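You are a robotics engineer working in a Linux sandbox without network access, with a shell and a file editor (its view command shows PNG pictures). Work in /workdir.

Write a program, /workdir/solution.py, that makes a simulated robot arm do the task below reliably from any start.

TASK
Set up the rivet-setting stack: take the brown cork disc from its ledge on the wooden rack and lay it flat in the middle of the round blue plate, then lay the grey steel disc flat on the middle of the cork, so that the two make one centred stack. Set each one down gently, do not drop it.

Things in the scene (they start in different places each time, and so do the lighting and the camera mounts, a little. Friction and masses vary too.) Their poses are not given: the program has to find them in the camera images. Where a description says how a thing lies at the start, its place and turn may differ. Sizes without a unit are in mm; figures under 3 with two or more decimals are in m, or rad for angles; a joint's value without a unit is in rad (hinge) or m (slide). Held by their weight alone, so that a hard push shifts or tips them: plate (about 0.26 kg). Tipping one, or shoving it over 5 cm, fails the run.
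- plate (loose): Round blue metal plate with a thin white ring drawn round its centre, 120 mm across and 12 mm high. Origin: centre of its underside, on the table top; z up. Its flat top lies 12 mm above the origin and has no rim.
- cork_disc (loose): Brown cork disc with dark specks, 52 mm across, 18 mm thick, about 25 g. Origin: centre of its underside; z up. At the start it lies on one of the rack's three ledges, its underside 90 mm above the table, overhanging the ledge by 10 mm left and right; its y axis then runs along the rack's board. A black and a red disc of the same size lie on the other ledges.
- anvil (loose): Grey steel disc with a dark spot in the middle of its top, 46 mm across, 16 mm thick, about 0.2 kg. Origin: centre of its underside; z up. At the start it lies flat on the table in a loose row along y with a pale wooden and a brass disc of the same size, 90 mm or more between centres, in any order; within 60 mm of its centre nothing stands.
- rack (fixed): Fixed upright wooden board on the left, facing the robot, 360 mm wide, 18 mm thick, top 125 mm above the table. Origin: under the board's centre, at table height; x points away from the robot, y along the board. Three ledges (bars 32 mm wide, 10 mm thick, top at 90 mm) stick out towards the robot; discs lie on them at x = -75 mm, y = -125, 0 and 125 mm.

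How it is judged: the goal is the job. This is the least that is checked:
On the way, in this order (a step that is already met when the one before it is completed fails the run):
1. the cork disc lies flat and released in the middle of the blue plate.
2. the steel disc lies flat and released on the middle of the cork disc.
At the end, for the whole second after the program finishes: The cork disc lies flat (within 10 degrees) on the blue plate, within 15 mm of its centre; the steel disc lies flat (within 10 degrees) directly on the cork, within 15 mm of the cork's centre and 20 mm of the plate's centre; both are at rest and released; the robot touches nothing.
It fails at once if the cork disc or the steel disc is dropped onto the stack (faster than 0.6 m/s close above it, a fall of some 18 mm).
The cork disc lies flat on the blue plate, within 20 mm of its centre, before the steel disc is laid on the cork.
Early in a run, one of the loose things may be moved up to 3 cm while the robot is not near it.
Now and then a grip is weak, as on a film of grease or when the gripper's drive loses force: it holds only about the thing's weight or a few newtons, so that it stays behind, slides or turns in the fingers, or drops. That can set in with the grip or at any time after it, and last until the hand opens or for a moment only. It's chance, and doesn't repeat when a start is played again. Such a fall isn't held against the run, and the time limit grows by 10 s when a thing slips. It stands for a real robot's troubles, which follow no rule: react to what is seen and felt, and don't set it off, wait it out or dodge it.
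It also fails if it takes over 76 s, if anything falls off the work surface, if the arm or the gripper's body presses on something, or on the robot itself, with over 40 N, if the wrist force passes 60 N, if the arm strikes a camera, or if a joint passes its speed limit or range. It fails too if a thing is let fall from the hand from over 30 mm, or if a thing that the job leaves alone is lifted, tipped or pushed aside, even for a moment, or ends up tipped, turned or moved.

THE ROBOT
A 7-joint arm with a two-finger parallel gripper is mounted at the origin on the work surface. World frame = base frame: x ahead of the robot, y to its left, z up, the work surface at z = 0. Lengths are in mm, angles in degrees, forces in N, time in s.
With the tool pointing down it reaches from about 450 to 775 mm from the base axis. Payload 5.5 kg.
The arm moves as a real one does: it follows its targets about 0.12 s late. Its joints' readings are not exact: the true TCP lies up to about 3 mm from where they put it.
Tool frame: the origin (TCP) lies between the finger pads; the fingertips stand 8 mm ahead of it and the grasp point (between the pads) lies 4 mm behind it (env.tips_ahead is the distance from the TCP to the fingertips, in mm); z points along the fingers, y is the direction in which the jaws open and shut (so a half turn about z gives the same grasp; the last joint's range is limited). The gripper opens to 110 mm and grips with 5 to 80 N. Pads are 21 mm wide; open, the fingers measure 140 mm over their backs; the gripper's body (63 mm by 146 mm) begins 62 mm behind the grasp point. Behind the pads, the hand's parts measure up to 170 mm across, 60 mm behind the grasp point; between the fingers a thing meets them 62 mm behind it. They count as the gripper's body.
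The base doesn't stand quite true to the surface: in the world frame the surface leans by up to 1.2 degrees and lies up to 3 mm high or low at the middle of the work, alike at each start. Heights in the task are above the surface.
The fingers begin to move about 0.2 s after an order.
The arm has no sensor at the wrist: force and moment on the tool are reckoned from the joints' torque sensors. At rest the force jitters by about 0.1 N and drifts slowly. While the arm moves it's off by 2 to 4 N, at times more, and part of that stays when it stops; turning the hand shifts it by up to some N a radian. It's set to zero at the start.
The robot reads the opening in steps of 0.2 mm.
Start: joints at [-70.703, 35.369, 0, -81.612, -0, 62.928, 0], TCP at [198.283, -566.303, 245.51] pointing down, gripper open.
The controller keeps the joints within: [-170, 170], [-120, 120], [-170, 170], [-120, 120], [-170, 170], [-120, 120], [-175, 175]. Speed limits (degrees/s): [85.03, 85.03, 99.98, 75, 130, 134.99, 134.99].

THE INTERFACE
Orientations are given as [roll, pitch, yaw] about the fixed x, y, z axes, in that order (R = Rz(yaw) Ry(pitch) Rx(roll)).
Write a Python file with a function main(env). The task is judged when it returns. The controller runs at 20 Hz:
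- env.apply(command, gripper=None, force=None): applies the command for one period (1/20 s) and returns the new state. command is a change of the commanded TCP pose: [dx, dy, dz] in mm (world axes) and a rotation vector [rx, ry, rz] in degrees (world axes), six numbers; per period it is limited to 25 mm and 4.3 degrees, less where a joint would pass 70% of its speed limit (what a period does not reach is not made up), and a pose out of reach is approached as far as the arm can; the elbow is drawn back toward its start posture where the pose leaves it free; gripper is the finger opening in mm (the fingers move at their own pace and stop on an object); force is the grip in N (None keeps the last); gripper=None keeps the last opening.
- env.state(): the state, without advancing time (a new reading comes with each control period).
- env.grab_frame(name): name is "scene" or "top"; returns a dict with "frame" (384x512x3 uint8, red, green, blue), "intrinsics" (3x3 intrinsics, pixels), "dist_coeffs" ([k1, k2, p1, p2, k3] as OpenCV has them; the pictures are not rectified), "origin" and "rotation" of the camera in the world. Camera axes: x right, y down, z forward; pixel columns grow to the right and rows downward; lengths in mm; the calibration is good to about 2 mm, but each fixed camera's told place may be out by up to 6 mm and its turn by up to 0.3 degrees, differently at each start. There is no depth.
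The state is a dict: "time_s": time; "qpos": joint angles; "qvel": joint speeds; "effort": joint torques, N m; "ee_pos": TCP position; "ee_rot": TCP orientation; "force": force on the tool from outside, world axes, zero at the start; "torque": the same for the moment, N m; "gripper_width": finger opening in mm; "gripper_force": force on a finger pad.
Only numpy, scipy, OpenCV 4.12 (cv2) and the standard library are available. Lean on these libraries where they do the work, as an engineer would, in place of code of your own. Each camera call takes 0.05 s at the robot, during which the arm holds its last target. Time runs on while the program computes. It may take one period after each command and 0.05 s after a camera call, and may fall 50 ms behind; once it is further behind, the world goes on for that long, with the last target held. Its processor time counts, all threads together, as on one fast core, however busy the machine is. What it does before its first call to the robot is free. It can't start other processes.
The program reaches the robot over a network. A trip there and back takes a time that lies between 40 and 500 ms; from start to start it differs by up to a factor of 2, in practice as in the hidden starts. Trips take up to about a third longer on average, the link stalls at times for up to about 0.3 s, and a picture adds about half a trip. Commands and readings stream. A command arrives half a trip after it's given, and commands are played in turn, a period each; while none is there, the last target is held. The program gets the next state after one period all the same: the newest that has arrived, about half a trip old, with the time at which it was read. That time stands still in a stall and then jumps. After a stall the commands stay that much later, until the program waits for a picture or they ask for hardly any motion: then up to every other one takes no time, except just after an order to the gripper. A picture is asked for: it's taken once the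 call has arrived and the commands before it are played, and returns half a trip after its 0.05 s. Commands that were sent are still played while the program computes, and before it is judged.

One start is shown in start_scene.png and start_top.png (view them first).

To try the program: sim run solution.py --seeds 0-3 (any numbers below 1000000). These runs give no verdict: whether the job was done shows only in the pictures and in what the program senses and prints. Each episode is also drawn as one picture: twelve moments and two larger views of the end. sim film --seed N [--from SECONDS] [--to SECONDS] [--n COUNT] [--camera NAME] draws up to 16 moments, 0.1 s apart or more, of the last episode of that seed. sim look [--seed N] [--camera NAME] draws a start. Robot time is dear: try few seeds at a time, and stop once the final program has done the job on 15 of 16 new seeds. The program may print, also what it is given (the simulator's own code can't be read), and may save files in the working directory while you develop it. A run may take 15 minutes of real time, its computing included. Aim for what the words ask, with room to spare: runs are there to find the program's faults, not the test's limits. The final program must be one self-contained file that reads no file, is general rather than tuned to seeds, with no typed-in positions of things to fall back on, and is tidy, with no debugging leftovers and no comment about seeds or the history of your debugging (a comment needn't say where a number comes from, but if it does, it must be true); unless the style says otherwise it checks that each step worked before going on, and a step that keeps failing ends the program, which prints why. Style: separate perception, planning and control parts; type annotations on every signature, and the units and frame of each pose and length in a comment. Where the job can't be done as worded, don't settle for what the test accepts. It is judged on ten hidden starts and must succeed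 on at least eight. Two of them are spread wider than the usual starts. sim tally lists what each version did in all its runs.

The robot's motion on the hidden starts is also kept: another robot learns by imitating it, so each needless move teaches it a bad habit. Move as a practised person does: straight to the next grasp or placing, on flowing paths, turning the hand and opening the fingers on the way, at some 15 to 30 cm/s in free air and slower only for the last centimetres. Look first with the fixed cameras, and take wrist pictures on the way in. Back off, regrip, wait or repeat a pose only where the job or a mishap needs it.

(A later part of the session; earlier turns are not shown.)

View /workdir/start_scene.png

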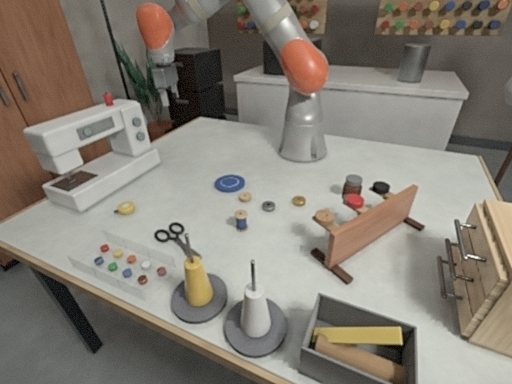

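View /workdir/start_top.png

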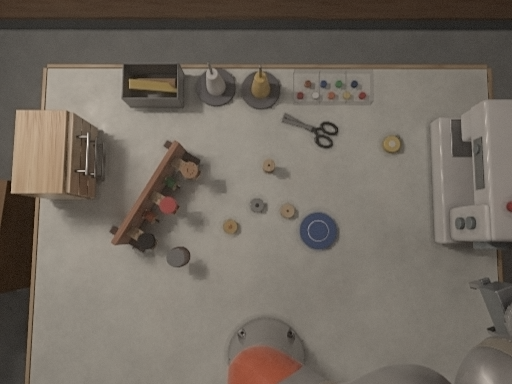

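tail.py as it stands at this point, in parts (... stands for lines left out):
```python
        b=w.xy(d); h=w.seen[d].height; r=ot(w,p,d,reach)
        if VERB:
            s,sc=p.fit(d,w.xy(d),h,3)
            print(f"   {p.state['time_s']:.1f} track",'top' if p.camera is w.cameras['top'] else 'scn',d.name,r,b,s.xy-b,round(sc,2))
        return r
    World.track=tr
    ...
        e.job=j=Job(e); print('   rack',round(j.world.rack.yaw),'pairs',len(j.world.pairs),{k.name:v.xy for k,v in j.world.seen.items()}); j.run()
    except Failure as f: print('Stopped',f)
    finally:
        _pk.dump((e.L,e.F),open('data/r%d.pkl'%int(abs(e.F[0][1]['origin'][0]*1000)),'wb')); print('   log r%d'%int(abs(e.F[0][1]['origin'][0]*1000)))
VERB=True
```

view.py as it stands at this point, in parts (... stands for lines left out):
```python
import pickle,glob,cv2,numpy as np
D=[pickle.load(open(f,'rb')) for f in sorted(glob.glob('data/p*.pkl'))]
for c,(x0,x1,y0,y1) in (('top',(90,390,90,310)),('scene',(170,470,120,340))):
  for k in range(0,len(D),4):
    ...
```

```bash
cd /workdir; cat > solution.py <<'E'
"""Stack the cork disc on the blue plate, and the steel disc on the cork.

Units: mm, degrees, N, s; px in pictures. Positions are in the world (robot base) frame
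unless a comment says otherwise. A "z" is a world coordinate, a "height" is measured up
from the work surface. A "pose" is the TCP's world [x, y, z (mm), yaw, lean (degrees)]:
the hand points down, turned by yaw about the vertical and by lean about its jaw axis.
"""
from __future__ import annotations

import itertools
from dataclasses import dataclass, replace
from typing import Any, Callable, Optional

import cv2
import numpy as np
from scipy.ndimage import maximum_filter, uniform_filter1d
from scipy.optimize import least_squares
from scipy.spatial.distance import cdist
from scipy.spatial.transform import Rotation

Array = np.ndarray
State = dict[str, Any]  # as the robot reports it
Shot = dict[str, Any]  # as a camera reports it


# ======================================================================================
# The cell and the things in it
# ======================================================================================

class Failure(Exception):
    """The job can't go on; the message says why."""


class Slip(Exception):
    """The disc is not, or no longer, between the fingers."""


@dataclass(frozen=True)
class Disc:
    name: str
    radius: float  # mm
    thickness: float  # mm
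    tint: int  # +1 warm, -1 blue, 0 grey
    grip: float = 0.0  # N; light, so that the pads give way when the disc is set down


PLATE = Disc("plate", 60.0, 12.0, -1)
CORK = Disc("cork disc", 26.0, 18.0, +1, grip=8.0)
STEEL = Disc("steel disc", 23.0, 16.0, 0, grip=14.0)
RED = Disc("red disc", 26.0, 18.0, +1)

# mm, rack frame (x away from the robot, y along the board, heights above the surface)
BOARD_HALF_WIDTH, BOARD_HEIGHT = 180.0, 125.0
SLOT_X, SLOT_YS = -75.0, (-125.0, 0.0, 125.0)
LEDGE_END_X, LEDGE_HALF_WIDTH, LEDGE_HEIGHT = -105.0, 16.0, 90.0

# World z = a + b x + c y (mm) of the work surface, measured by touching it with the fingertips
SURFACE = np.array([-0.75, 0.0060, -0.0068])

SHOULDER_Z, UPPER_ARM, FOREARM, WRIST_TO_TCP = 360.0, 420.0, 400.0, 275.5  # mm
REACH = (410.0, 810.0)  # mm from the base axis, the hand upright near the surface
TIPS_AHEAD = 8.0  # mm, from the TCP to the fingertips


def surface_z(xy: Array) -> Array:
    """World z (mm) of the work surface under world points xy (..., 2) (mm)."""
    return SURFACE[0] + xy @ SURFACE[1:]


def at_height(xy: Array, height: float | Array) -> Array:
    """World points (..., 3) (mm) that lie `height` mm above the surface at xy (..., 2)."""
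    return np.concatenate([xy, (surface_z(xy) + height)[..., None]], axis=-1)


def heading(angle: float | Array) -> Array:
    """Unit vectors (..., 2) at `angle` degrees from the x axis."""
    return np.stack([np.cos(np.radians(angle)), np.sin(np.radians(angle))], axis=-1)


def azimuth(xy: Array) -> float:
    """Direction (degrees) of a world point (mm) as seen from the base axis."""
    return float(np.degrees(np.arctan2(xy[1], xy[0])))


def distance(a: Array, b: Array) -> float:
    """Horizontal distance (mm) between two world points (mm)."""
    return float(np.linalg.norm(a[:2] - b[:2]))


def circle(count: int) -> Array:
    """`count` points (count, 2) spread evenly round the unit circle."""
    return heading(np.arange(count) * 360.0 / count)


@dataclass(frozen=True)
class Rack:
    origin: Array  # world xy, mm
    yaw: float  # degrees, of the rack's x axis in the world
    cork_y: float  # mm, rack frame: the ledge that the cork starts on

    def to_world(self, xy: Array) -> Array:
        """World xy (mm) of rack-frame points (..., 2) (mm)."""
        return self.origin + xy @ heading(self.yaw + np.array([0.0, 90.0]))

    def on_ledge(self, xy: Array) -> bool:
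        """Whether a disc centred on world xy (mm) would rest on the cork's ledge."""
        x, y = heading(self.yaw + np.array([0.0, 90.0])) @ (xy - self.origin)
        return LEDGE_END_X < x < 0.0 and abs(y - self.cork_y) < LEDGE_HALF_WIDTH

    def points(self) -> Array:
        """World points (n, 3) (mm) on the rack and on what it carries, except the cork."""
        def bar(y: float, half_width: float, end_x: float, height: float) -> Array:
            """Points (rack x, y, height) (mm) over a bar that sticks out from the board."""
            return np.array(list(itertools.product(
                np.linspace(-9.0, end_x, 9), y + half_width * np.array([-1, 0, 1]), [height])))

        parts = [np.linspace([-9.0, -BOARD_HALF_WIDTH, h], [-9.0, BOARD_HALF_WIDTH, h], 25)
                 for h in (10.0, 70.0, BOARD_HEIGHT)]
        for y in SLOT_YS:
            parts += [bar(y, LEDGE_HALF_WIDTH, LEDGE_END_X, LEDGE_HEIGHT - h) for h in (0.0, 10.0)]
            if y != self.cork_y:
                rim = [SLOT_X, y] + RED.radius * circle(16)
                parts.append(np.c_[rim, np.full(16, LEDGE_HEIGHT + RED.thickness)])
        for side in (-1, 1):  # the spools on pegs between the ledges, and the feet
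            parts += [bar(side * 62.5, 16.0, -72.0, 70.0), bar(side * 165.0, 12.0, -72.0, 12.0)]
        points = np.vstack(parts)
        return at_height(self.to_world(points[:, :2]), points[:, 2])


# ======================================================================================
# Perception
# ======================================================================================

class Camera:
    """A fixed camera, with a correction to its told pose."""

    def __init__(self, shot: Shot) -> None:
        self.intrinsics = np.asarray(shot["intrinsics"], float)  # px
        self.distortion = np.asarray(shot["dist_coeffs"], float)
        self.told_origin = np.asarray(shot["origin"], float)  # world, mm
        self.told_axes = Rotation.from_euler("xyz", shot["rotation"], degrees=True)
        self.correct(np.zeros(6))

    def correct(self, error: Array) -> None:
        """Offset the told pose by a shift (mm) and a rotation vector (degrees), world axes."""
        self.origin = self.told_origin + error[:3]
        self.axes = (Rotation.from_rotvec(error[3:], degrees=True) * self.told_axes).as_matrix()

    def project(self, points: Array) -> Array:
        """Pixels (..., 2) of world points (..., 3) (mm)."""
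        local = ((points - self.origin) @ self.axes).reshape(-1, 1, 3)
        pixels, _ = cv2.projectPoints(local, np.zeros(3), np.zeros(3),
                                      self.intrinsics, self.distortion)
        return pixels.reshape(*points.shape[:-1], 2)

    def locate(self, pixels: Array, height: float) -> Array:
        """World xy (..., 2) (mm) where the pixels' rays are `height` mm above the surface."""
        flat = cv2.undistortPoints(pixels.reshape(-1, 1, 2).astype(float),
                                   self.intrinsics, self.distortion)[:, 0]
        rays = np.c_[flat, np.ones(len(flat))] @ self.axes.T
        above = self.origin[2] - surface_z(self.origin[:2]) - height
        lengths = above / (rays[:, :2] @ SURFACE[1:] - rays[:, 2])
        return (self.origin[:2] + rays[:, :2] * lengths[:, None]).reshape(pixels.shape)

    def scale(self, point: Array) -> float:
        """Magnification (px per mm) at a world point (mm)."""
        return float(self.intrinsics[0, 0] / ((point - self.origin) @ self.axes[:, 2]))


@dataclass(frozen=True)
class Sighting:
    """A disc as seen by one camera; its place follows that camera's calibration."""
    camera: Camera
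    disc: Disc
    pixel: Array  # px, centre of the disc's top
    height: float  # mm, of the disc's underside above the surface

    @property
    def top(self) -> float:
        """Height (mm) of the disc's top above the surface."""
        return self.height + self.disc.thickness

    @property
    def xy(self) -> Array:
        """World xy (mm) of the disc's centre."""
        return self.camera.locate(self.pixel, self.top)


def sample(image: Array, pixels: Array) -> Array:
    """Interpolated values of an image at pixels (..., n, 2)."""
    grid = pixels.reshape(-1, pixels.shape[-2], 2).astype(np.float32)
    values = cv2.remap(image, grid, None, cv2.INTER_LINEAR, borderMode=cv2.BORDER_REPLICATE)
    return values.reshape(pixels.shape[:-1] + image.shape[2:])


def best_shift(score: Callable[[Array], Array], reach: float) -> tuple[Array, float]:
    """The image shift (px) within `reach` px that scores best, and its score."""
    best, value = np.zeros(2), 0.0
    for span, step in ((np.ceil(reach), 1.0), (0.8, 0.2)):
        ticks = np.arange(-span, span + step / 2, step)
        shifts = best + np.stack(np.meshgrid(ticks, ticks), axis=-1).reshape(-1, 2)
        scores = score(shifts)
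        best, value = shifts[np.argmax(scores)], float(scores.max())
    return best, value


class Picture:
    """One frame, balanced so that the table is 1 in every colour."""

    def __init__(self, camera: Camera, frame: Array, state: State) -> None:
        self.camera, self.state = camera, state
        table = np.linspace(*REACH, 12)[:, None, None] * heading(np.linspace(-40, 40, 24))
        image = frame.astype(np.float32)
        white = np.median(sample(image, camera.project(at_height(table, 0.0))), axis=(0, 1))
        red, green, blue = cv2.split(cv2.GaussianBlur(image / white, (3, 3), 0.5))
        self.luma = (red + green + blue) / 3
        self.warmth = red - blue
        self.redness = red - 2 * green + blue
        self.luma_slope, self.warmth_slope = (
            cv2.merge([cv2.Sobel(channel, -1, *order, scale=1 / 8) for order in ((1, 0), (0, 1))])
            for channel in (self.luma, self.warmth))

    def read(self, channel: Array, xy: Array, height: float) -> Array:
        """A channel's values at world xy (..., n, 2) (mm), `height` mm above the surface."""
        return sample(channel, self.camera.project(at_height(xy, height)))

    def in_view(self, height: float, arm_radius: float) -> Array:
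        """Mask of reachable space `height` mm up, less an arm of `arm_radius` mm."""
        arc = heading(np.linspace(-65.0, 65.0, 31))
        border = np.vstack([(REACH[0] - 40.0) * arc, (REACH[1] + 10.0) * arc[::-1]])
        mask = np.zeros(self.luma.shape, np.uint8)
        cv2.fillPoly(mask, [self.camera.project(at_height(border, height)).astype(np.int32)], 1)
        swing, pitch = self.state["qpos"][:2]
        rise, out = UPPER_ARM * heading(pitch)
        tcp = np.asarray(self.state["ee_pos"])
        back = Rotation.from_euler("xyz", self.state["ee_rot"], degrees=True).apply([0, 0, -1])
        joints = [np.array([0.0, 0.0, SHOULDER_Z]), np.r_[out * heading(swing), SHOULDER_Z + rise],
                  tcp + WRIST_TO_TCP * back, tcp + 100.0 * back]
        for start, end in zip(joints, joints[1:]):
            for point in np.linspace(start, end, 10):
                cv2.circle(mask, self.camera.project(point).astype(int).tolist(),
                           int(arm_radius * self.camera.scale(point)), 0, -1)
        return mask.astype(np.float32)

    def shows(self, seen: Sighting) -> bool:
        """Whether the place of a sighting is clear of the arm."""
        return bool(self.read(self.in_view(seen.top, 85.0), seen.xy[None], seen.top)[0])

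    def disc_score(self, disc: Disc, xy: Array, height: float) -> Callable[[Array], Array]:
        """Scores image shifts (n, 2) (px) of a disc lying at world xy (mm), `height` mm up."""
        top = height + disc.thickness
        rim = xy + disc.radius * circle(36)
        upper, lower = (self.camera.project(at_height(rim, h)) for h in (top, height))
        centre = self.camera.project(at_height(xy, top))
        normals = (np.roll(upper, -1, axis=0) - np.roll(upper, 1, axis=0)) @ [[0, -1], [1, 0]]
        normals *= np.sign(np.sum(normals * (upper - centre), axis=1, keepdims=True))
        normals /= np.linalg.norm(normals, axis=1, keepdims=True)
        outline = np.where(np.sum((lower - upper) * normals, 1, keepdims=True) > 0, lower, upper)
        face = centre + (upper[::3] - centre) * (0.8 if disc is PLATE else 0.65)
        spot = centre + (upper[::9] - centre) * 0.07

        def score(shifts: Array) -> Array:
            shifts = shifts[:, None]
            edge = np.abs(np.sum(sample(self.luma_slope, outline + shifts) * normals, axis=-1))
            warmth = sample(self.warmth, face + shifts)
            if disc.tint:
                fading = -np.sum(sample(self.warmth_slope, outline + shifts) * normals, axis=-1)
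                support = np.tanh(disc.tint * fading / 0.08 + edge / 0.4).mean(axis=1)
                return support * np.clip(disc.tint * warmth / 0.08, 0.0, 1.0).mean(axis=1)
            shade = np.percentile(sample(self.luma, face + shifts), 15, axis=1) + 1e-3
            darkness = np.clip(1 - sample(self.luma, spot + shifts).mean(axis=1) / shade, 0, 1)
            colour = np.maximum(np.abs(warmth), np.abs(sample(self.redness, face + shifts)))
            grey = np.clip((0.15 - colour) / 0.07, 0.0, 1.0).mean(axis=1)
            return grey * (0.6 * np.tanh(edge / 0.05).mean(axis=1) + darkness)

        return score

    def fit(self, disc: Disc, xy: Array, height: float, reach: float) -> tuple[Sighting, float]:
        """The best match of a disc within about `reach` mm of world xy (mm), and its score."""
        for span in (reach * self.camera.scale(at_height(xy, height)), 0.0):
            shift, score = best_shift(self.disc_score(disc, xy, height), span)
            pixel = self.camera.project(at_height(xy, height + disc.thickness)) + shift
            seen = Sighting(self.camera, disc, pixel, height)
            xy = seen.xy
        return seen, score

    def find_near(self, disc: Disc, xy: Array, height: float, reach: float) -> Optional[Sighting]:
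        """Like `fit`, but None unless the match is convincing."""
        seen, score = self.fit(disc, xy, height, reach)
        # On the grey table, shadows pass for a grey rim, so there the spot must show too.
        needed = 0.38 if disc.tint else 0.45 if height > 0.0 else 0.7
        return seen if score > needed and distance(seen.xy, xy) < 1.5 * reach else None

    def find_among(self, disc: Disc, height: float, response: Array,
                   needed: float) -> Optional[Sighting]:
        """The best match of a disc at a response image's peaks, if it scores over `needed`."""
        response = response * self.in_view(height + disc.thickness, 115.0)
        rows, columns = np.nonzero((response == maximum_filter(response, 9)) & (response > 0.05))
        peaks = np.c_[columns, rows][np.argsort(-response[rows, columns])[:4]]
        fits = [self.fit(disc, self.camera.locate(peak, height + disc.thickness), height, 8.0)
                for peak in peaks]
        seen, score = max(fits, key=lambda fit: fit[1], default=(None, 0.0))
        return seen if score > needed else None

    def spots(self) -> Array:
        """Response image, from above: small dark spots with even, grey surroundings."""
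        ring = cv2.circle(np.zeros((11, 11), np.uint8), (5, 5), 4, 1)
        grey = np.abs(cv2.blur(self.warmth, (9, 9))) < 0.1
        return (cv2.erode(self.luma, ring) - self.luma) * grey

    def rims(self, disc: Disc) -> Array:
        """Response image, from above: closed edges of the size of a disc on the table."""
        radius = disc.radius * self.camera.scale(np.array([np.mean(REACH), 0.0, disc.thickness]))
        ring = np.abs(np.hypot(*np.mgrid[-12:13, -12:13]) - radius) < 0.7
        edges = np.tanh(np.linalg.norm(self.luma_slope, axis=-1) / 0.05)
        return cv2.filter2D(edges, -1, ring / ring.sum())

    def find_hand(self) -> Optional[tuple[Array, Array]]:
        """A world point (mm) on the hand as the joints tell it, and the pixel it is seen at."""
        tcp, gap = np.asarray(self.state["ee_pos"]), self.state["gripper_width"] / 2
        turn = Rotation.from_euler("xyz", self.state["ee_rot"], degrees=True)
        # The body and the fingers as they look: x, y and z ranges, mm, tool frame.
        boxes = [((-23, 23), (-70, 70), (-135.5, -68.5))]
        boxes += [((-8.5, 8.5), (side * (gap + 1), side * (gap + 12)), (-60, TIPS_AHEAD))
                  for side in (-1, 1)]
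        points, normals = [], []
        for box in boxes:
            corners = self.camera.project(tcp + turn.apply(list(itertools.product(*box))))
            hull = cv2.convexHull(corners.astype(np.float32))[:, 0]
            for start, end in zip(hull, np.roll(hull, -1, axis=0)):
                length = np.linalg.norm(end - start)
                along = np.linspace(start, end, int(length / 1.5) + 2)[1:-1]
                points += list(along)
                normals += [(end - start) @ [[0, -1], [1, 0]] / length] * len(along)
        outline, across = np.array(points), np.array(normals)

        def score(shifts: Array) -> Array:
            slopes = np.sum(sample(self.luma_slope, outline + shifts[:, None]) * across, axis=-1)
            return np.tanh(np.abs(slopes) / 0.08).mean(axis=1)

        shift, value = best_shift(score, 5.0)
        middle = tcp + turn.apply([0.0, 0.0, -70.0])
        return (middle, self.camera.project(middle) + shift) if value > 0.35 else None


def find_rack(top: Picture, red: Sighting) -> Optional[Rack]:
    """The rack, found by turning its model about the red disc for each order of the discs."""
    yaws = azimuth(red.xy) + np.arange(-80.0, 81.0, 1.0)
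    axes = heading(np.stack([yaws, yaws + 90.0], axis=1))
    board = np.linspace([3.0, 10.0 - BOARD_HALF_WIDTH], [3.0, BOARD_HALF_WIDTH - 10.0], 10)
    face = 0.8 * CORK.radius * circle(6)

    def mean(channel: Array, offsets: Array, height: float) -> Array:
        """A channel's mean, by yaw, at rack-frame offsets (mm) from the red disc."""
        return top.read(channel, red.xy + offsets @ axes, height).mean(axis=1)

    candidates = []
    for red_y, black_y, cork_y in itertools.permutations(SLOT_YS):
        slot = np.array([SLOT_X, red_y])
        scores = (2 * mean(top.warmth, board - slot, BOARD_HEIGHT)
                  - mean(top.warmth, board - slot + [16.0, 0.0], BOARD_HEIGHT)
                  + mean(top.warmth, face + [0.0, cork_y - red_y], red.top)
                  + 0.7 * (1 - mean(top.luma, face + [0.0, black_y - red_y], red.top)))
        best = int(np.argmax(scores))
        candidates.append((scores[best], Rack(red.xy - slot @ axes[best], yaws[best], cork_y)))
    score, rack = max(candidates, key=lambda candidate: candidate[0])
    return rack if score > 0.6 else None


def required(found: Any, name: str) -> Any:
    if found is None:
        raise Failure(f"the {name} can't be found in the top picture")
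    return found


class World:
    """What is known of the scene: the cameras, the rack and the last sighting of each disc."""

    NUDGE = 40.0  # mm, how far from its last place a disc is looked for

    def __init__(self, top_shot: Shot, scene_shot: Shot, state: State) -> None:
        self.cameras = {"top": Camera(top_shot), "scene": Camera(scene_shot)}
        self.first = top = self.picture("top", top_shot, state)
        red = top.find_among(RED, LEDGE_HEIGHT, cv2.blur(top.redness, (11, 11)), 0.38)
        self.red: Sighting = required(red, RED.name)
        self.rack: Rack = required(find_rack(top, self.red), "rack")
        slot = self.rack.to_world(np.array([SLOT_X, self.rack.cork_y]))
        found = {PLATE: top.find_among(PLATE, 0.0, -cv2.blur(top.warmth, (35, 35)), 0.3),
                 CORK: top.find_near(CORK, slot, LEDGE_HEIGHT, 20.0),
                 STEEL: top.find_among(STEEL, 0.0, top.spots(), 0.65)}
        self.seen = {disc: required(seen, disc.name) for disc, seen in found.items()}
        self.first_steel = self.seen[STEEL]
        scene = self.picture("scene", scene_shot, state)
        pairs = [(seen, scene.find_near(seen.disc, seen.xy, seen.height, 22.0))
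                 for seen in (self.red, self.seen[CORK], self.seen[PLATE])]
        self.pairs = [(seen, other) for seen, other in pairs if other]
        self.hands: list[tuple[Array, Array]] = []  # world point (mm), scene pixel
        self.calibrate()

    def picture(self, name: str, shot: Shot, state: State) -> Picture:
        return Picture(self.cameras[name], shot["frame"], state)

    def xy(self, disc: Disc) -> Array:
        """World xy (mm) of a disc's centre."""
        return self.seen[disc].xy

    def offset(self, disc: Disc, base: Disc) -> float:
        """How far (mm) a disc is from the centre of `base`; infinite unless it lies on it."""
        lies_on = abs(self.seen[disc].height - self.seen[base].top) < 1.0
        return distance(self.xy(disc), self.xy(base)) if lies_on else np.inf

    def calibrate(self) -> None:
        """Correct both cameras to agree with each other and with the sightings of the hand."""
        spread = np.tile([3.0] * 3 + [0.15] * 3, 2)  # mm and degrees, of the told poses

        def residuals(errors: Array) -> Array:
            for camera, error in zip(self.cameras.values(), (errors * spread).reshape(2, 6)):
                camera.correct(error)
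            marks = [(at_height(top.xy, top.top), scene.pixel) for top, scene in self.pairs]
            misses = [(self.cameras["scene"].project(point) - pixel) / 0.4
                      for point, pixel in marks + self.hands]
            return np.concatenate([errors, *misses])

        before = self.red.xy
        residuals(least_squares(residuals, np.zeros(12), method="lm", xtol=1e-2, ftol=1e-2).x)
        self.rack = replace(self.rack, origin=self.rack.origin + self.red.xy - before)

    def calibrate_on_hand(self, scene: Picture) -> None:
        if hand := scene.find_hand():
            self.hands.append(hand)
            self.calibrate()

    def expect(self, disc: Disc, xy: Array, height: float) -> None:
        """Note that a disc was left at world xy (mm), its underside `height` mm up."""
        camera = self.cameras["top"]
        pixel = camera.project(at_height(xy, height + disc.thickness))
        self.seen[disc] = Sighting(camera, disc, pixel, height)

    def track(self, top: Picture, disc: Disc) -> bool:
        """Look from above for a disc near its last place; say whether it was seen."""
        last = self.seen[disc]
        seen = top.find_near(disc, last.xy, last.height, self.NUDGE) if top.shows(last) else None
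        self.seen[disc] = seen or last
        return seen is not None

    def review(self, scene: Picture, disc: Disc, doubt: float) -> None:
        """Follow a disc in the scene picture, which judges range only to within `doubt` mm."""
        last = self.seen[disc]
        seen = scene.find_near(disc, last.xy, last.height, self.NUDGE)
        if seen and distance(seen.xy, last.xy) > doubt:
            self.seen[disc] = seen

    def confirm(self, scene: Picture, disc: Disc, within: float) -> bool:
        """Whether the scene picture shows a disc `within` so many mm of its last place."""
        last = self.seen[disc]
        return scene.find_near(disc, last.xy, last.height, within / 1.5) is not None

    def support(self, disc: Disc, xy: Array) -> float:
        """Height (mm) of the underside of a disc that lies at world xy (mm), maybe leaning."""
        height = 0.0
        for base in (self.seen[PLATE], self.seen[CORK if disc is STEEL else STEEL]):
            overhang = max(distance(xy, base.xy) - base.disc.radius, 0.0)
            if overhang < disc.radius - 2.0 and base.height < LEDGE_HEIGHT:
                height += max(base.top - height, 0.0) * disc.radius / (disc.radius + overhang)
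        return height

    def search(self, top: Picture, disc: Disc) -> bool:
        """Look everywhere in view for a disc that has fallen; say whether it was found."""
        last, first = self.seen[disc], self.first
        seen = top.find_near(disc, last.xy, last.height, self.NUDGE) if top.shows(last) else None
        if last.height == LEDGE_HEIGHT:
            if seen and self.rack.on_ledge(seen.xy):
                self.seen[disc] = seen
                return True
            seen = None
        if disc is CORK:
            gained = np.clip(top.warmth, 0.0, 0.3) - np.clip(first.warmth, 0.0, 0.3)
            seen = top.find_among(CORK, 0.0, cv2.blur(gained, (13, 13)), 0.5)
        elif seen is None:  # by its spot or, upside down, by its rim; either must be new
            spots = top.spots() - np.maximum(maximum_filter(first.spots(), 5), 0.0) * 3
            seen = (top.find_among(STEEL, 0.0, spots, 0.65)
                    or top.find_among(STEEL, 0.0, top.rims(STEEL) - first.rims(STEEL) - 0.2, 0.45))
        if seen is None:
            return False
        height = self.support(disc, seen.xy)
        xy = top.camera.locate(seen.pixel, height + disc.thickness)
        self.seen[disc] = top.fit(disc, xy, height, 4.0)[0]
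        return True

    def obstacles(self, centre: Array, disc: Disc) -> Array:
        """World points (n, 3) (mm) on all but `disc` that lies round world xy `centre` (mm)."""
        top, rack, low = self.first, self.rack.points(), 18.0  # low: mm, height of the clutter
        ticks = np.arange(-120.0, 121.0, 5.0)
        grid = centre + np.stack(np.meshgrid(ticks, ticks), axis=-1)
        clutter = grid[(top.read(top.warmth, grid, low) > 0.13) | (top.read(top.luma, grid, low) < 0.3)]
        known = np.vstack([top.camera.locate(top.camera.project(rack), low), self.first_steel.xy])
        clutter = clutter[cdist(clutter, known).min(axis=1) > 18.0]
        rims = [at_height(seen.xy + seen.disc.radius * circle(48), seen.top)
                for seen in self.seen.values()
                if seen.disc is not disc and seen.top > self.seen[disc].height + 1.0]
        points = np.vstack([rack, at_height(clutter, low), *rims])
        return points[np.linalg.norm(points[:, :2] - centre, axis=1) < 170.0]


# ======================================================================================
# Planning
# ======================================================================================

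PERIOD = 0.05  # s
CRUISE_SPEED, ACCELERATION, TURN_SPEED = 280.0, 800.0, 60.0  # mm/s, mm/s^2, degrees/s
JOINT_SPEEDS = 0.55 * np.array([85.0, 85.0, 75.0, 130.0, 135.0, 135.0])  # degrees/s, as `joints`
OPENING = 80.0  # mm, between the pads when taking or leaving a disc
TIP_GAP = 5.5  # mm, from a held disc's underside up to the fingertips
OVER_TABLE, OVER_RACK = 90.0, BOARD_HEIGHT + 22.0  # mm, heights of the fingertips on the way
# Parts of the hand: half sizes along x and y, and z of the front face; mm, tool frame
FINGERS, BODY = (10.5, OPENING / 2 + 15.0, TIPS_AHEAD), (31.5, 73.0, -66.0)
LADEN_FINGERS = (CORK.radius, FINGERS[1], TIPS_AHEAD + TIP_GAP)


def hand_pose(xy: Array, tip_height: float, yaw: float | Array, lean: float | Array = 0.0) -> Array:
    """Poses (..., 5) at world xy (mm) with the fingers' lowest corner `tip_height` mm up."""
    drop = heading(np.abs(lean)) @ [TIPS_AHEAD, FINGERS[0]]
    return np.stack(np.broadcast_arrays(*xy, surface_z(xy) + tip_height + drop, yaw, lean), -1)


def orientation(poses: Array) -> Rotation:
    """The tool's orientation in the world at one pose (5,) or at many (n, 5)."""
    angles = np.broadcast_arrays(180.0, poses[..., 4], poses[..., 3])
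    return Rotation.from_euler("xyz", np.stack(angles, axis=-1), degrees=True)


def joints(poses: Array) -> Array:
    """Angles (n, 6) (degrees) of joints 1, 2 and 4 to 7 at poses (n, 5), with joint 3 at zero."""
    tool = orientation(poses)
    x, y, z = (poses[:, :3] - tool.apply([0.0, 0.0, WRIST_TO_TCP]) - [0.0, 0.0, SHOULDER_Z]).T
    cosine = (x * x + y * y + z * z - UPPER_ARM ** 2 - FOREARM ** 2) / (2 * UPPER_ARM * FOREARM)
    bend = np.arccos(np.clip(cosine, -1.0, 1.0))
    swing = np.arctan2(y, x)
    pitch = (np.arctan2(np.hypot(x, y), z)
             - np.arctan2(FOREARM * np.sin(bend), UPPER_ARM + FOREARM * np.cos(bend)))
    wrist = (Rotation.from_euler("ZY", np.c_[swing, pitch + bend]).inv() * tool).as_euler("ZYZ")
    return np.degrees(np.c_[swing, pitch, -bend, wrist])


def reachable(poses: Array) -> Array:
    """Which poses (n, 5) are inside the joints' ranges and off the wrist's singularity."""
    elbow, forearm, wrist, flange = joints(poses)[:, 2:].T
    return ((-119.0 < elbow) & (elbow < -15.0) & (np.abs(forearm) < 150.0)
            & (12.0 < wrist) & (wrist < 115.0) & (np.abs(flange) < 160.0))


def clearance(points: Array, poses: Array, part: tuple[float, float, float]) -> Array:
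    """Gap (mm), by pose (m, 5), from world points (n, 3) (mm) to a part and all behind it."""
    local = (points - poses[:, None, :3]) @ orientation(poses).as_matrix()
    local[..., :2] = np.abs(local[..., :2])
    beyond = local - part
    gaps = np.linalg.norm(np.maximum(beyond, 0.0), axis=-1) + np.minimum(beyond.max(axis=-1), 0.0)
    return gaps.min(axis=1, initial=np.inf)


def backed_out(poses: Array) -> Array:
    """Poses (..., 5) drawn back along the fingers until they are over the table's clutter."""
    back = orientation(poses).apply([0.0, 0.0, -1.0])
    rise = np.maximum(surface_z(poses[..., :2]) + OVER_TABLE + TIPS_AHEAD - poses[..., 2], 0.0)
    shift = back * (rise / back[..., 2])[..., None]
    return np.concatenate([poses[..., :3] + shift, poses[..., 3:]], axis=-1)


def exit_pose(pose: Array, rack: Rack) -> Array:
    """The pose to leave `pose` by: straight above it, or beside the rack, along the fingers."""
    out = backed_out(pose)
    if cdist(pose[None, :2], rack.points()[:, :2]).min() > 80.0:
        out[:2] = pose[:2]
    return out


def grasp_pose(world: World, disc: Disc, start: Array) -> Array:
    """The pose for taking a disc: room for the hand first, then little leaning and turning."""
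    seen = world.seen[disc]
    middle = 180.0 + azimuth(seen.xy)  # the yaw at which the last joint is at zero
    if seen.height == LEDGE_HEIGHT:
        yaw = middle + (world.rack.yaw - middle + 90.0) % 180.0 - 90.0
        return hand_pose(seen.xy, seen.height + TIP_GAP, yaw)
    points = world.obstacles(seen.xy, disc)
    yaws = start[3] + np.arange(-240.0, 240.0, 6.0)
    yaws = yaws[np.abs(yaws - middle) < 120.0]
    best, best_merit, best_room = start, -np.inf, -np.inf
    for leans in ([0.0], [-36.0, -28.0, -20.0, -12.0, 12.0, 20.0, 28.0, 36.0]):
        poses = hand_pose(seen.xy, seen.height + TIP_GAP, *np.meshgrid(yaws, leans)).reshape(-1, 5)
        poses = poses[reachable(poses) & reachable(backed_out(poses))]
        if len(poses):
            room = np.minimum(clearance(points, poses, FINGERS), clearance(points, poses, BODY))
            merit = (np.minimum(room, 18.0) - 0.04 * np.abs(poses[:, 3] - start[3])
                     - 0.15 * np.abs(poses[:, 4]))
            index = int(np.argmax(merit))
            if merit[index] > best_merit:
                best, best_merit, best_room = poses[index], merit[index], room[index]
        if best_room > 5.0:
            break
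    if best_room < -3.0:
        raise Failure(f"the hand can't get at the {disc.name}")
    return best


def placing_pose(world: World, disc: Disc, xy: Array, height: float, start: Array) -> Array:
    """The pose at which the held disc touches down at world xy (mm), `height` mm up."""
    wanted = start[3]
    if disc is CORK:  # the scene camera should see it between the fingers
        aside = (azimuth(world.cameras["scene"].origin[:2] - xy) - wanted + 90.0) % 180.0 - 90.0
        wanted += aside - np.clip(aside, -35.0, 35.0)
    leave = exit_pose(start, world.rack)
    for turn in sorted(np.arange(-120.0, 121.0, 10.0), key=abs):
        goal = hand_pose(xy, height + TIP_GAP, wanted + turn, start[4])
        if reachable(np.vstack([ground_track(leave, exit_pose(goal, world.rack)), goal])).all():
            return goal
    raise Failure(f"the place for the {disc.name} is out of reach")


def free_place(world: World, disc: Disc) -> Array:
    """World xy (mm) of a clear spot near the plate, to put a disc aside on."""
    spots = world.xy(PLATE) + 140.0 * circle(12)
    spots = spots[np.abs(np.linalg.norm(spots, axis=1) - 540.0) < 100.0]
    merits = [cdist(spot[None], world.obstacles(spot, disc)[:, :2]).min(initial=90.0)
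              - 0.1 * abs(azimuth(spot)) for spot in spots]
    return spots[np.argmax(merits)]


def viewing_poses(start: Array) -> list[Array]:
    """Poses that uncover the place under `start` for the top camera: a near one, a far one."""
    here = azimuth(start)
    angles = (here - 42.0, -70.0) if here > -15.0 else (here + 42.0, 55.0)
    return [hand_pose(500.0 * heading(angle), 180.0, 180.0 + angle) for angle in angles]


def ground_track(start: Array, goal: Array) -> Array:
    """41 poses from start to goal: a straight line, bowed out if it would near the base."""
    share = np.linspace(0.0, 1.0, 41)[:, None]
    line = start + share * (goal - start)
    radii = np.linalg.norm(line[:, :2], axis=1)
    least = np.inf if start[4] or goal[4] else 470.0  # mm; a leaning hand has no room to spare
    shortfall = max(min(least, radii[0], radii[-1]) - radii.min(), 0.0)
    line[:, :2] *= 1 + 4 * share * (1 - share) * shortfall / radii[:, None]
    return line


def arch(start: Array, goal: Array, rack: Rack, descent: float) -> Array:
    """Poses (n, 5) up from start, over all that is in the way, and down to goal.

    The corners are rounded, and the last `descent` mm are straight.
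    """
    track = ground_track(exit_pose(start, rack), exit_pose(goal, rack))
    span = distance(track[0], track[-1])
    needed = np.full(len(track), goal[2] + descent)
    if span > 45.0 or goal[4]:
        floor = surface_z(track[:, :2]) + TIPS_AHEAD
        track[:, 2] = floor + OVER_TABLE
        by_rack = clearance(rack.points(), track, LADEN_FINGERS) < 15.0
        needed = floor + np.where(by_rack, OVER_RACK, OVER_TABLE)
        needed = np.max(needed - 0.3 * cdist(track[:, :2], track[:, :2]), axis=1)
    end_z = max(goal[2] + descent, needed[-1])
    slope = np.linspace(max(start[2], needed[0]), end_z, len(track))
    track[:, 2] = uniform_filter1d(np.maximum(slope, needed), 5, mode="nearest")
    track[0, 2], track[-1, 2] = slope[0], slope[-1]
    cut = int(np.clip(40 * 80.0 / max(span, 1.0), 1, 19))  # track points given to a corner
    share = np.linspace(0.0, 1.0, 20)[:, None]

    def corner(end: Array, apex: Array, side: Array, straight: float) -> Array:
        foot = end + (apex - end) * min(straight / max(apex[2] - end[2], 1e-6), 1.0)
        return (1 - share) ** 2 * foot + 2 * share * (1 - share) * apex + share ** 2 * side

    return np.vstack([start, corner(start, track[0], track[cut], 22.0), track[cut + 1:-cut - 1],
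                      corner(goal, track[-1], track[-cut - 1], descent)[::-1], goal])


def schedule(path: Array, arrival_speed: float) -> Array:
    """Poses (n, 5), one a period, along a path of poses; it slows to `arrival_speed` (mm/s)."""
    # Turning the hand or a joint counts as the distance that takes as long, so that one
    # speed limit covers all.
    steps = np.diff(path, axis=0)
    swings = np.abs(np.diff(np.unwrap(joints(path), period=360.0, axis=0), axis=0))
    lengths = CRUISE_SPEED * np.max([np.linalg.norm(steps[:, :3], axis=1) / CRUISE_SPEED,
                                     np.linalg.norm(steps[:, 3:], axis=1) / TURN_SPEED,
                                     np.max(swings / JOINT_SPEEDS, axis=1)], axis=0)
    marks = np.r_[0.0, np.cumsum(lengths)]
    travelled, speed = [0.0], 0.0
    while travelled[-1] < marks[-1]:
        left = marks[-1] - travelled[-1]
        speed = min(CRUISE_SPEED, speed + ACCELERATION * PERIOD,
                    arrival_speed + min(5.0 * left, np.sqrt(ACCELERATION * left)))
        travelled.append(travelled[-1] + speed * PERIOD)
    poses = np.stack([np.interp(travelled + travelled[-1:], marks, axis) for axis in path.T], 1)
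    return uniform_filter1d(poses, 3, axis=0, mode="nearest")


# ======================================================================================
# Control
# ======================================================================================

class Arm:
    """Streams poses and gripper orders to the robot, and watches what the hand feels."""

    BLOCKED = 45.0  # N, upward force that ends a descent

    def __init__(self, env: Any) -> None:
        self.env = env
        self.state: State = env.state()
        _, lean, yaw = self.state["ee_rot"]
        self.pose = np.r_[self.state["ee_pos"], yaw % 360.0, 0.0]  # as commanded
        self.turn = Rotation.from_euler("xyz", self.state["ee_rot"], degrees=True)
        self.held: Optional[Disc] = None
        self.felt: list[float] = []  # N, upward force in each period of the last move

    def step(self, pose: Array, opening: Optional[float] = None,
             grip: Optional[float] = None) -> None:
        """Command a pose for one period, and maybe an opening (mm) and a grip (N)."""
        turn = orientation(pose)
        change = np.r_[pose[:3] - self.pose[:3], (turn * self.turn.inv()).as_rotvec(degrees=True)]
        self.state = self.env.apply(change, opening, grip)
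        self.pose, self.turn = pose, turn

    def wait(self, done: Callable[[], bool], limit: float) -> bool:
        """Hold the pose until `done`, for at most `limit` s; say whether it came about."""
        for _ in range(round(limit / PERIOD)):
            if done():
                return True
            self.step(self.pose)
        return done()

    def gripping(self, disc: Disc) -> bool:
        return abs(self.state["gripper_width"] - 2 * disc.radius) < 5.0

    def wait_open(self) -> None:
        if not self.wait(lambda: self.state["gripper_width"] > OPENING - 12.0, 2.0):
            raise Failure("the fingers don't open")

    def follow(self, path: Array, arrival_speed: float, opening: Optional[float] = None) -> None:
        """Run along poses (n, 5), slowing to `arrival_speed` (mm/s), opening to `opening` (mm).

        Brakes and raises if the held disc is lost or the hand is blocked.
        """
        self.felt = []
        for pose in schedule(path, arrival_speed):
            motion = pose - self.pose
            self.step(pose, opening)
            opening = None
            self.felt.append(self.state["force"][2])
            if self.held and not self.gripping(self.held):
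                self.brake(motion)
                if not self.wait(lambda: self.state["gripper_width"] < 8.0, 1.5):
                    raise Failure(f"the {self.held.name} is wedged askew between the fingers")
                raise Slip
            if motion[2] < 0.0 and self.felt[-1] > self.BLOCKED:
                self.brake(motion)
                raise Failure("the hand is blocked on its way down")

    def brake(self, motion: Array) -> None:
        """Run out a motion (change of pose a period); a descent is taken back at once."""
        rise = max(self.state["ee_pos"][2] - self.pose[2], 0.0)
        for share in (0.75, 0.5, 0.25):
            change = share * motion
            change[2] = max(change[2], min(share * rise / 1.5, 12.0))
            self.step(self.pose + change)

    def touch_down(self, floor_z: float) -> bool:
        """End a descent with the disc bearing on something, above world z `floor_z` (mm)."""
        free = float(np.percentile(self.felt[-20:], 40))  # N

        def bearing() -> bool:
            return self.state["force"][2] > free + 4.0

        self.wait(lambda: bearing() or self.state["ee_pos"][2] < self.pose[2] + 0.2, 1.0)
        while not bearing() and self.pose[2] > floor_z:
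            self.step(self.pose - [0.0, 0.0, 0.12, 0.0, 0.0])
        return self.wait(bearing, 0.4)

    def shoot(self, camera: str) -> Shot:
        shot = self.env.grab_frame(camera)
        self.state = self.env.state()
        return shot


# ======================================================================================
# The job
# ======================================================================================

class Job:
    """Moves one disc after another until the stack is seen to be right."""

    ATTEMPTS = 4  # for each disc
    CENTRED = 9.0  # mm, greatest accepted offset from the centre of the disc below
    SCENE_DOUBT = 12.0  # mm, the scene camera's error of range in the shadow of the hand

    def __init__(self, env: Any) -> None:
        self.arm = Arm(env)
        self.world = World(self.arm.shoot("top"), self.arm.shoot("scene"), self.arm.state)
        self.first_approach = True

    def log(self, message: str) -> None:
        print(f"{self.arm.state['time_s']:5.1f} s  {message}")

    def look(self, camera: str) -> Picture:
        shot = self.arm.shoot(camera)
        return self.world.picture(camera, shot, self.arm.state)

    def travel(self, goal: Array, descent: float, arrival_speed: float,
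               opening: Optional[float] = None) -> None:
        """Arch over to a pose; `descent` and `opening` in mm, `arrival_speed` in mm/s."""
        self.arm.follow(arch(self.arm.pose, goal, self.world.rack, descent), arrival_speed, opening)

    def withdraw(self) -> None:
        """Lift the open hand clear of the things on the table, unless it is clear already."""
        goal = exit_pose(self.arm.pose, self.world.rack)
        if goal[2] > self.arm.pose[2] + 10.0:
            self.arm.wait_open()
            self.arm.follow(np.linspace(self.arm.pose, goal, 10), 60.0)

    def approach(self, disc: Disc) -> None:
        """Bring the open fingers round a disc."""
        arm, world = self.arm, self.world
        goal = hand_pose(world.xy(disc), world.seen[disc].height + TIP_GAP, *arm.pose[3:])
        if np.linalg.norm(goal - arm.pose) < 12.0:
            arm.follow(np.linspace(arm.pose, goal, 10), 25.0)
            return
        goal = grasp_pose(world, disc, arm.pose)
        if not reachable(goal[None])[0]:
            raise Failure(f"the {disc.name} is out of reach")
        if self.first_approach:
            # One look on the way in ties the cameras to the hand and shows if the disc has moved.
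            self.first_approach = False
            self.travel(goal + [0.0, 0.0, 45.0, 0.0, 0.0], 0.0, 30.0, OPENING)
            arm.step(arm.pose)
            scene = self.look("scene")
            world.calibrate_on_hand(scene)
            world.review(scene, disc, 5.0)
            goal = grasp_pose(world, disc, arm.pose)
        self.travel(goal, 27.0, 25.0)

    def grasp(self, disc: Disc) -> None:
        """Close on a disc; while the fingers move, see where it has to go."""
        arm = self.arm
        arm.step(arm.pose, 0.0, disc.grip)
        top = self.look("top")
        for other in (PLATE, STEEL if disc is CORK else CORK):
            self.world.track(top, other)
        arm.wait(lambda: arm.state["gripper_width"] < 2 * disc.radius + 1.5, 1.5)
        if not arm.gripping(disc):
            raise Slip
        arm.held = disc

    def release(self) -> None:
        self.arm.held = None
        self.arm.step(self.arm.pose, OPENING)

    def set_down(self, disc: Disc, xy: Array, height: float) -> None:
        """Carry the held disc to world xy (mm), lay it on something `height` mm high, let go."""
        contact = placing_pose(self.world, disc, xy, height, self.arm.pose)
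        self.travel(contact - [0.0, 0.0, 1.0, 0.0, 0.0], 25.0, 10.0)
        if not self.arm.touch_down(contact[2] - TIP_GAP + 1.5):
            self.log(f"no contact felt under the {disc.name}; the cameras will decide")
        self.release()
        self.world.expect(disc, xy, height)

    def check_cork(self) -> None:
        """While the fingers open, see how the cork lies, and where the steel disc is now."""
        world = self.world
        steel_seen = world.track(self.look("top"), STEEL)
        scene = self.look("scene")
        world.calibrate_on_hand(scene)
        world.review(scene, PLATE, self.SCENE_DOUBT)
        if not steel_seen:
            world.review(scene, STEEL, 7.0)
        self.arm.wait_open()
        if not world.confirm(scene, CORK, 1.5 * self.SCENE_DOUBT):
            self.find_again(CORK)

    def check_steel(self) -> None:
        """Draw back from the steel disc and see how it lies."""
        self.withdraw()
        if not self.world.confirm(self.look("scene"), STEEL, self.SCENE_DOUBT):
            self.find_again(STEEL)

    def find_again(self, disc: Disc) -> None:
        """Find a disc that was lost, moving the arm out of the top view only if need be."""
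        world = self.world
        self.withdraw()
        for view in (None, *viewing_poses(self.arm.pose)):
            if view is not None:
                self.travel(view, 0.0, 60.0)
            top = self.look("top")
            world.track(top, PLATE)
            if world.search(top, disc):
                if disc is STEEL and world.offset(STEEL, CORK) > CORK.radius:
                    world.search(top, CORK)  # the fall may have knocked it
                return
            if view is None and world.confirm(self.look("scene"), disc, 7.0):
                return
        raise Failure(f"the {disc.name} is not seen lying flat anywhere within reach")

    def next_move(self) -> Optional[tuple[Disc, Optional[Disc]]]:
        """The disc to move and the disc to lay it on (None: aside); None when all is done."""
        world = self.world
        if world.offset(CORK, PLATE) > self.CENTRED:
            return (STEEL, None) if world.seen[STEEL].height > 0.0 else (CORK, PLATE)
        return (STEEL, CORK) if world.offset(STEEL, CORK) > self.CENTRED else None

    def transfer(self, disc: Disc, base: Optional[Disc]) -> None:
        world = self.world
        self.approach(disc)
        self.grasp(disc)
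        if base is CORK and world.offset(CORK, PLATE) > self.CENTRED:
            self.log("the cork disc is off centre and comes first")
            self.release()
            self.arm.wait_open()
            return
        if base:
            self.set_down(disc, world.xy(base), world.seen[base].top)
        else:
            self.set_down(disc, free_place(world, disc), 0.0)
        self.log(f"laid the {disc.name} " + (f"on the {base.name}" if base else "aside"))
        if disc is CORK:
            self.check_cork()
        else:
            self.check_steel()

    def run(self) -> None:
        attempts = {CORK: 0, STEEL: 0}
        while move := self.next_move():
            disc, base = move
            attempts[disc] += 1
            if attempts[disc] > self.ATTEMPTS:
                raise Failure(f"the {disc.name} is not in place after {self.ATTEMPTS} attempts")
            try:
                self.transfer(disc, base)
            except Slip:
                self.log(f"the {disc.name} slipped from the fingers")
                self.release()
                self.find_again(disc)
        self.log("the stack stands")


def main(env: Any) -> None:
    try:
        Job(env).run()
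    except Failure as failure:
        print(f"Stopped: {failure}.")
E
sed -i '/_, lean, yaw = self.state/d; s/np.r_\[self.state\["ee_pos"\], yaw % 360.0, 0.0\]/np.r_[self.state["ee_pos"], self.state["ee_rot"][2] % 360.0, 0.0]/' solution.py
cat > tail.py <<'E'

# ---- development wrapper ----
import pickle as _pk
class _Env:
    def __init__(s,e): s.e=e; s.L=[]; s.F=[]; s.job=None; s.hook=None
    def state(s): return s.e.state()
    def apply(s,c,g=None,f=None):
        if s.hook: g,f=s.hook(s,g,f)
        st=s.e.apply(c,g,f); s.L.append((np.array(c),g,f,st,s.job.arm.pose.copy() if s.job else None)); return st
    def grab_frame(s,n):
        fr=s.e.grab_frame(n); s.F.append((n,fr,s.e.state())); return fr
HOOK=None
def main(env):
    np.set_printoptions(suppress=True,precision=1)
    e=_Env(env); e.hook=HOOK
    on=Picture.find_near; ofit=Picture.fit; last=[0]
    def fit(p,*a):
        r=ofit(p,*a); last[0]=r; return r
    Picture.fit=fit
    def fn(p,d,xy,h,reach):
        r=on(p,d,xy,h,reach)
        if e.job: print(f"     {p.state['time_s']:.1f}",'top' if p.camera.origin[2]>1000 else 'scn',d.name,'ok' if r else 'NO',last[0][0].xy-xy,round(last[0][1],2))
        return r
    Picture.find_near=fn
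    oc=World.calibrate_on_hand
    def ca(w,sc):
        b=w.xy(CORK);n=len(w.hands);oc(w,sc);print('     hand',len(w.hands)>n,w.xy(CORK)-b)
    World.calibrate_on_hand=ca
    osr=World.search
    def sr(w,t,d):
        r=osr(w,t,d);print('     search',d.name,r,w.xy(d),round(w.seen[d].height,1),round(last[0][1],2));return r
    World.search=sr
    od=Arm.touch_down
    def td(a,fl):
        r=od(a,fl); b=np.percentile(a.felt[-20:],40)
        z=[s[3]['ee_pos'][2]-fl-4 for s in e.L[-25:] if s[3]['force'][2]>b+4 and s[3]['ee_pos'][2]-fl<25]
        print('     touch',r,'at',np.round(z[:1],1),'cmd',round(a.pose[2]-fl-4,1),'F',round(a.state['force'][2]-b,1),'pose',a.pose); return r
    Arm.touch_down=td
    try:
        e.job=j=Job(e); print('     rack',round(j.world.rack.yaw),'pairs',len(j.world.pairs),*[v.xy for k,v in j.world.seen.items()]); j.run()
        w=j.world; print('     cork-plate',w.xy(CORK)-w.xy(PLATE))
    except Failure as f: print('Stopped',f)
    finally:
        n=int(abs(e.F[0][1]['origin'][0]*1000)); _pk.dump((e.L,e.F),open('data/r%d.pkl'%n,'wb')); print('     log r%d'%n)
E
cat > t3.py <<'E'
import pickle,glob,time,numpy as np,cv2
import solution as S
np.set_printoptions(suppress=True,precision=1,linewidth=200)
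for f in sorted(glob.glob('data/p*.pkl')):
    d=pickle.load(open(f,'rb'));t=time.process_time()
    w=S.World(d['top'],d['scene'],d['s']);t=time.process_time()-t
    print(f'{t:.3f}',round(w.rack.yaw),{k.name:(v.xy,round(w.first.fit(k,v.xy,v.height,3)[1],2)) for k,v in w.seen.items()})
    st=np.r_[d['s']['ee_pos'],109.3,0]
    g=S.grasp_pose(w,S.CORK,st); c=S.placing_pose(w,S.CORK,w.xy(S.PLATE),12,g); w.expect(S.CORK,w.xy(S.PLATE),12)
    s0=w.xy(S.STEEL)
    for sh in (0,30):
        P=w.rack.points()[:,:2];dd=P-s0;k=np.argmin(np.linalg.norm(dd,axis=1));n=np.linalg.norm(dd[k])
        w.expect(S.STEEL,s0+dd[k]/n*sh,0);t=time.process_time()
        try:
            g2=S.grasp_pose(w,S.STEEL,c);t=time.process_time()-t;c2=S.placing_pose(w,S.STEEL,w.xy(S.CORK),30,g2)
            pts=w.obstacles(w.xy(S.STEEL),S.STEEL);out=[]
            for a,b,ds in ((c,g2,27),(g2,c2,25)):
                p=S.schedule(S.arch(a,b,w.rack,ds),20);R=w.rack.points()
                out+=[len(p)/20,S.reachable(p).all(),round(S.clearance(R,p,S.FINGERS).min(),1),round(S.clearance(R,p,S.BODY).min(),1)]
            print('   d',round(n-sh),f'{t:.3f}',g2,c2[3:],S.joints(g2[None])[0],*out)
        except S.Failure as e: print('   d',round(n-sh),e)
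    print('   aside',S.free_place(w,S.STEEL))
print(S.joints(st[None]))
E
OMP_NUM_THREADS=1 python3 t3.py
```

```text
0.094 46 {'plate': (array([ 458.3, -247. ]), 0.77), 'cork disc': (array([588.3,  65.2]), 0.52), 'steel disc': (array([452.3,  46.7]), 1.09)}
   d 85 0.005 [452.3  46.7  15.1 225.9   0. ] [225.9   0. ] [   5.9   44.8 -111.8    0.    23.4  -40. ] 2.0 True 71.2 50.2 1.95 True 71.2 50.2
   d 55 0.005 [466.1  73.4  15.  225.9   0. ] [225.9   0. ] [   8.9   45.9 -108.9    0.    25.2  -36.9] 2.1 True 42.5 21.5 2.05 True 42.5 21.5
   aside [ 458.3 -387. ]
0.098 38 {'plate': (array([ 375.7, -417.3]), 0.68), 'cork disc': (array([512.8, 187. ]), 0.61), 'steel disc': (array([465.9, 135.3]), 1.0)}
   d 41 0.007 [465.9 135.3  14.6 218.4   0. ] [218.4   0. ] [  16.2   46.8 -106.6    0.    26.6  -22.2] 3.15 True 29.7 8.7 3.1 True 29.7 8.7
   d 11 0.039 [491.7 150.6  18.7 248.4  28. ] [248.4  28. ] [   3.9   48.3 -112.5   76.7   25.8 -136.9] 3.0 True 23.8 11.5 2.95 True 23.1 11.9
   aside [ 445.7 -296. ]
0.076 24 {'plate': (array([ 520.6, -355.7]), 0.74), 'cork disc': (array([517.7, 335.4]), 0.6), 'steel disc': (array([420.6,  33.1]), 1.0)}
   d 179 0.005 [420.6  33.1  15.  203.7   0. ] [203.7   0. ] [   4.5   43.  -117.2    0.    19.8  -19.2] 2.4 True 168.8 147.8 2.35 True 168.8 147.8
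   d 149 0.004 [447.9  45.6  15.1 221.7   0. ] [221.7   0. ] [   5.8   44.6 -112.6    0.    22.9  -35.9] 2.4 True 123.8 101.3 2.4 True 123.8 101.3
   aside [ 520.6 -215.7]
0.080 59 {'plate': (array([ 525.3, -148.6]), 0.73), 'cork disc': (array([584.5, 195.3]), 0.63), 'steel disc': (array([527.6,  82.6]), 1.04)}
   d 96 0.005 [527.6  82.6  15.4 239.2   0. ] [239.2   0. ] [  8.9  50.  -97.9   0.   32.  -50.3] 1.8 True 85.1 64.1 1.75 True 85.1 64.1
   d 66 0.005 [544.7 107.2  15.3 239.2   0. ] [239.2   0. ] [ 11.1  51.6 -94.    0.   34.4 -48.1] 1.9 True 55.1 34.1 1.85 True 55.1 34.1
   aside [ 404.1 -218.6]
0.094 45 {'plate': (array([ 560.7, -340.5]), 0.78), 'cork disc': (array([531.2, 126.9]), 0.63), 'steel disc': (array([501.5, -58.8]), 0.99)}
   d 120 0.006 [501.5 -58.8  16.2 224.8   0. ] [224.8   0. ] [  -6.7   47.9 -103.2    0.    28.9  -51.5] 2.0 True 110.0 89.0 1.95 True 110.0 89.0
   d 90 0.006 [522.6 -37.5  16.1 200.8   0. ] [200.8   0. ] [ -4.1  49.2 -99.8   0.   31.  -24.9] 2.05 True 71.9 50.9 2.0 True 71.9 50.9
   aside [ 560.7 -200.5]
0.081 42 {'plate': (array([ 485.6, -319.7]), 0.54), 'cork disc': (array([611.1, 250.7]), 0.63), 'steel disc': (array([541.7, -73.8]), 0.89)}
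   d 245 0.005 [541.7 -73.8  16.5 221.7   0. ] [221.7   0. ] [ -7.8  50.8 -95.6   0.   33.6 -49.4] 1.85 True 227.9 206.9 1.8 True 227.9 206.9
   d 215 0.004 [559.1 -49.3  16.4 221.7   0. ] [221.7   0. ] [ -5.   52.  -92.9   0.   35.2 -46.7] 1.95 True 198.7 177.7 1.9 True 198.7 177.7
   aside [ 555.6 -198.4]
0.093 39 {'plate': (array([ 406.6, -118.9]), 0.76), 'cork disc': (array([638. , 112.2]), 0.55), 'steel disc': (array([496.9, -16.7]), 1.13)}
   d 165 0.006 [496.9 -16.7  15.8 219.3   0. ] [219.3   0. ] [  -1.9   47.4 -104.6    0.    28.1  -41.2] 1.45 True 153.9 132.9 1.4 True 153.9 132.9
   d 135 0.005 [520.8   1.5  15.9 219.3   0. ] [219.3   0. ] [   0.2   49.  -100.4    0.    30.6  -39.1] 1.55 True 124.0 103.0 1.5 True 124.0 103.0
   aside [476.6   2.4]
0.082 23 {'plate': (array([ 592.6, -317.5]), 0.78), 'cork disc': (array([536.6, 167.3]), 0.66), 'steel disc': (array([521.3,  54.7]), 1.19)}
   d 75 0.007 [521.3  54.7  15.5 221.2   0. ] [221.2   0. ] [  6.   49.3 -99.7   0.   31.  -35.3] 2.3 True 42.5 19.7 2.25 True 42.5 19.7
   d 45 0.007 [536.9  80.4  15.4 257.2   0. ] [257.2   0. ] [  8.5  50.7 -96.3   0.   33.  -68.7] 2.4 True 32.2 20.9 2.35 True 32.2 20.9
   aside [ 522.6 -196.3]
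[[-70.7  35.4 -81.5   0.   63.1  -0. ]]
```

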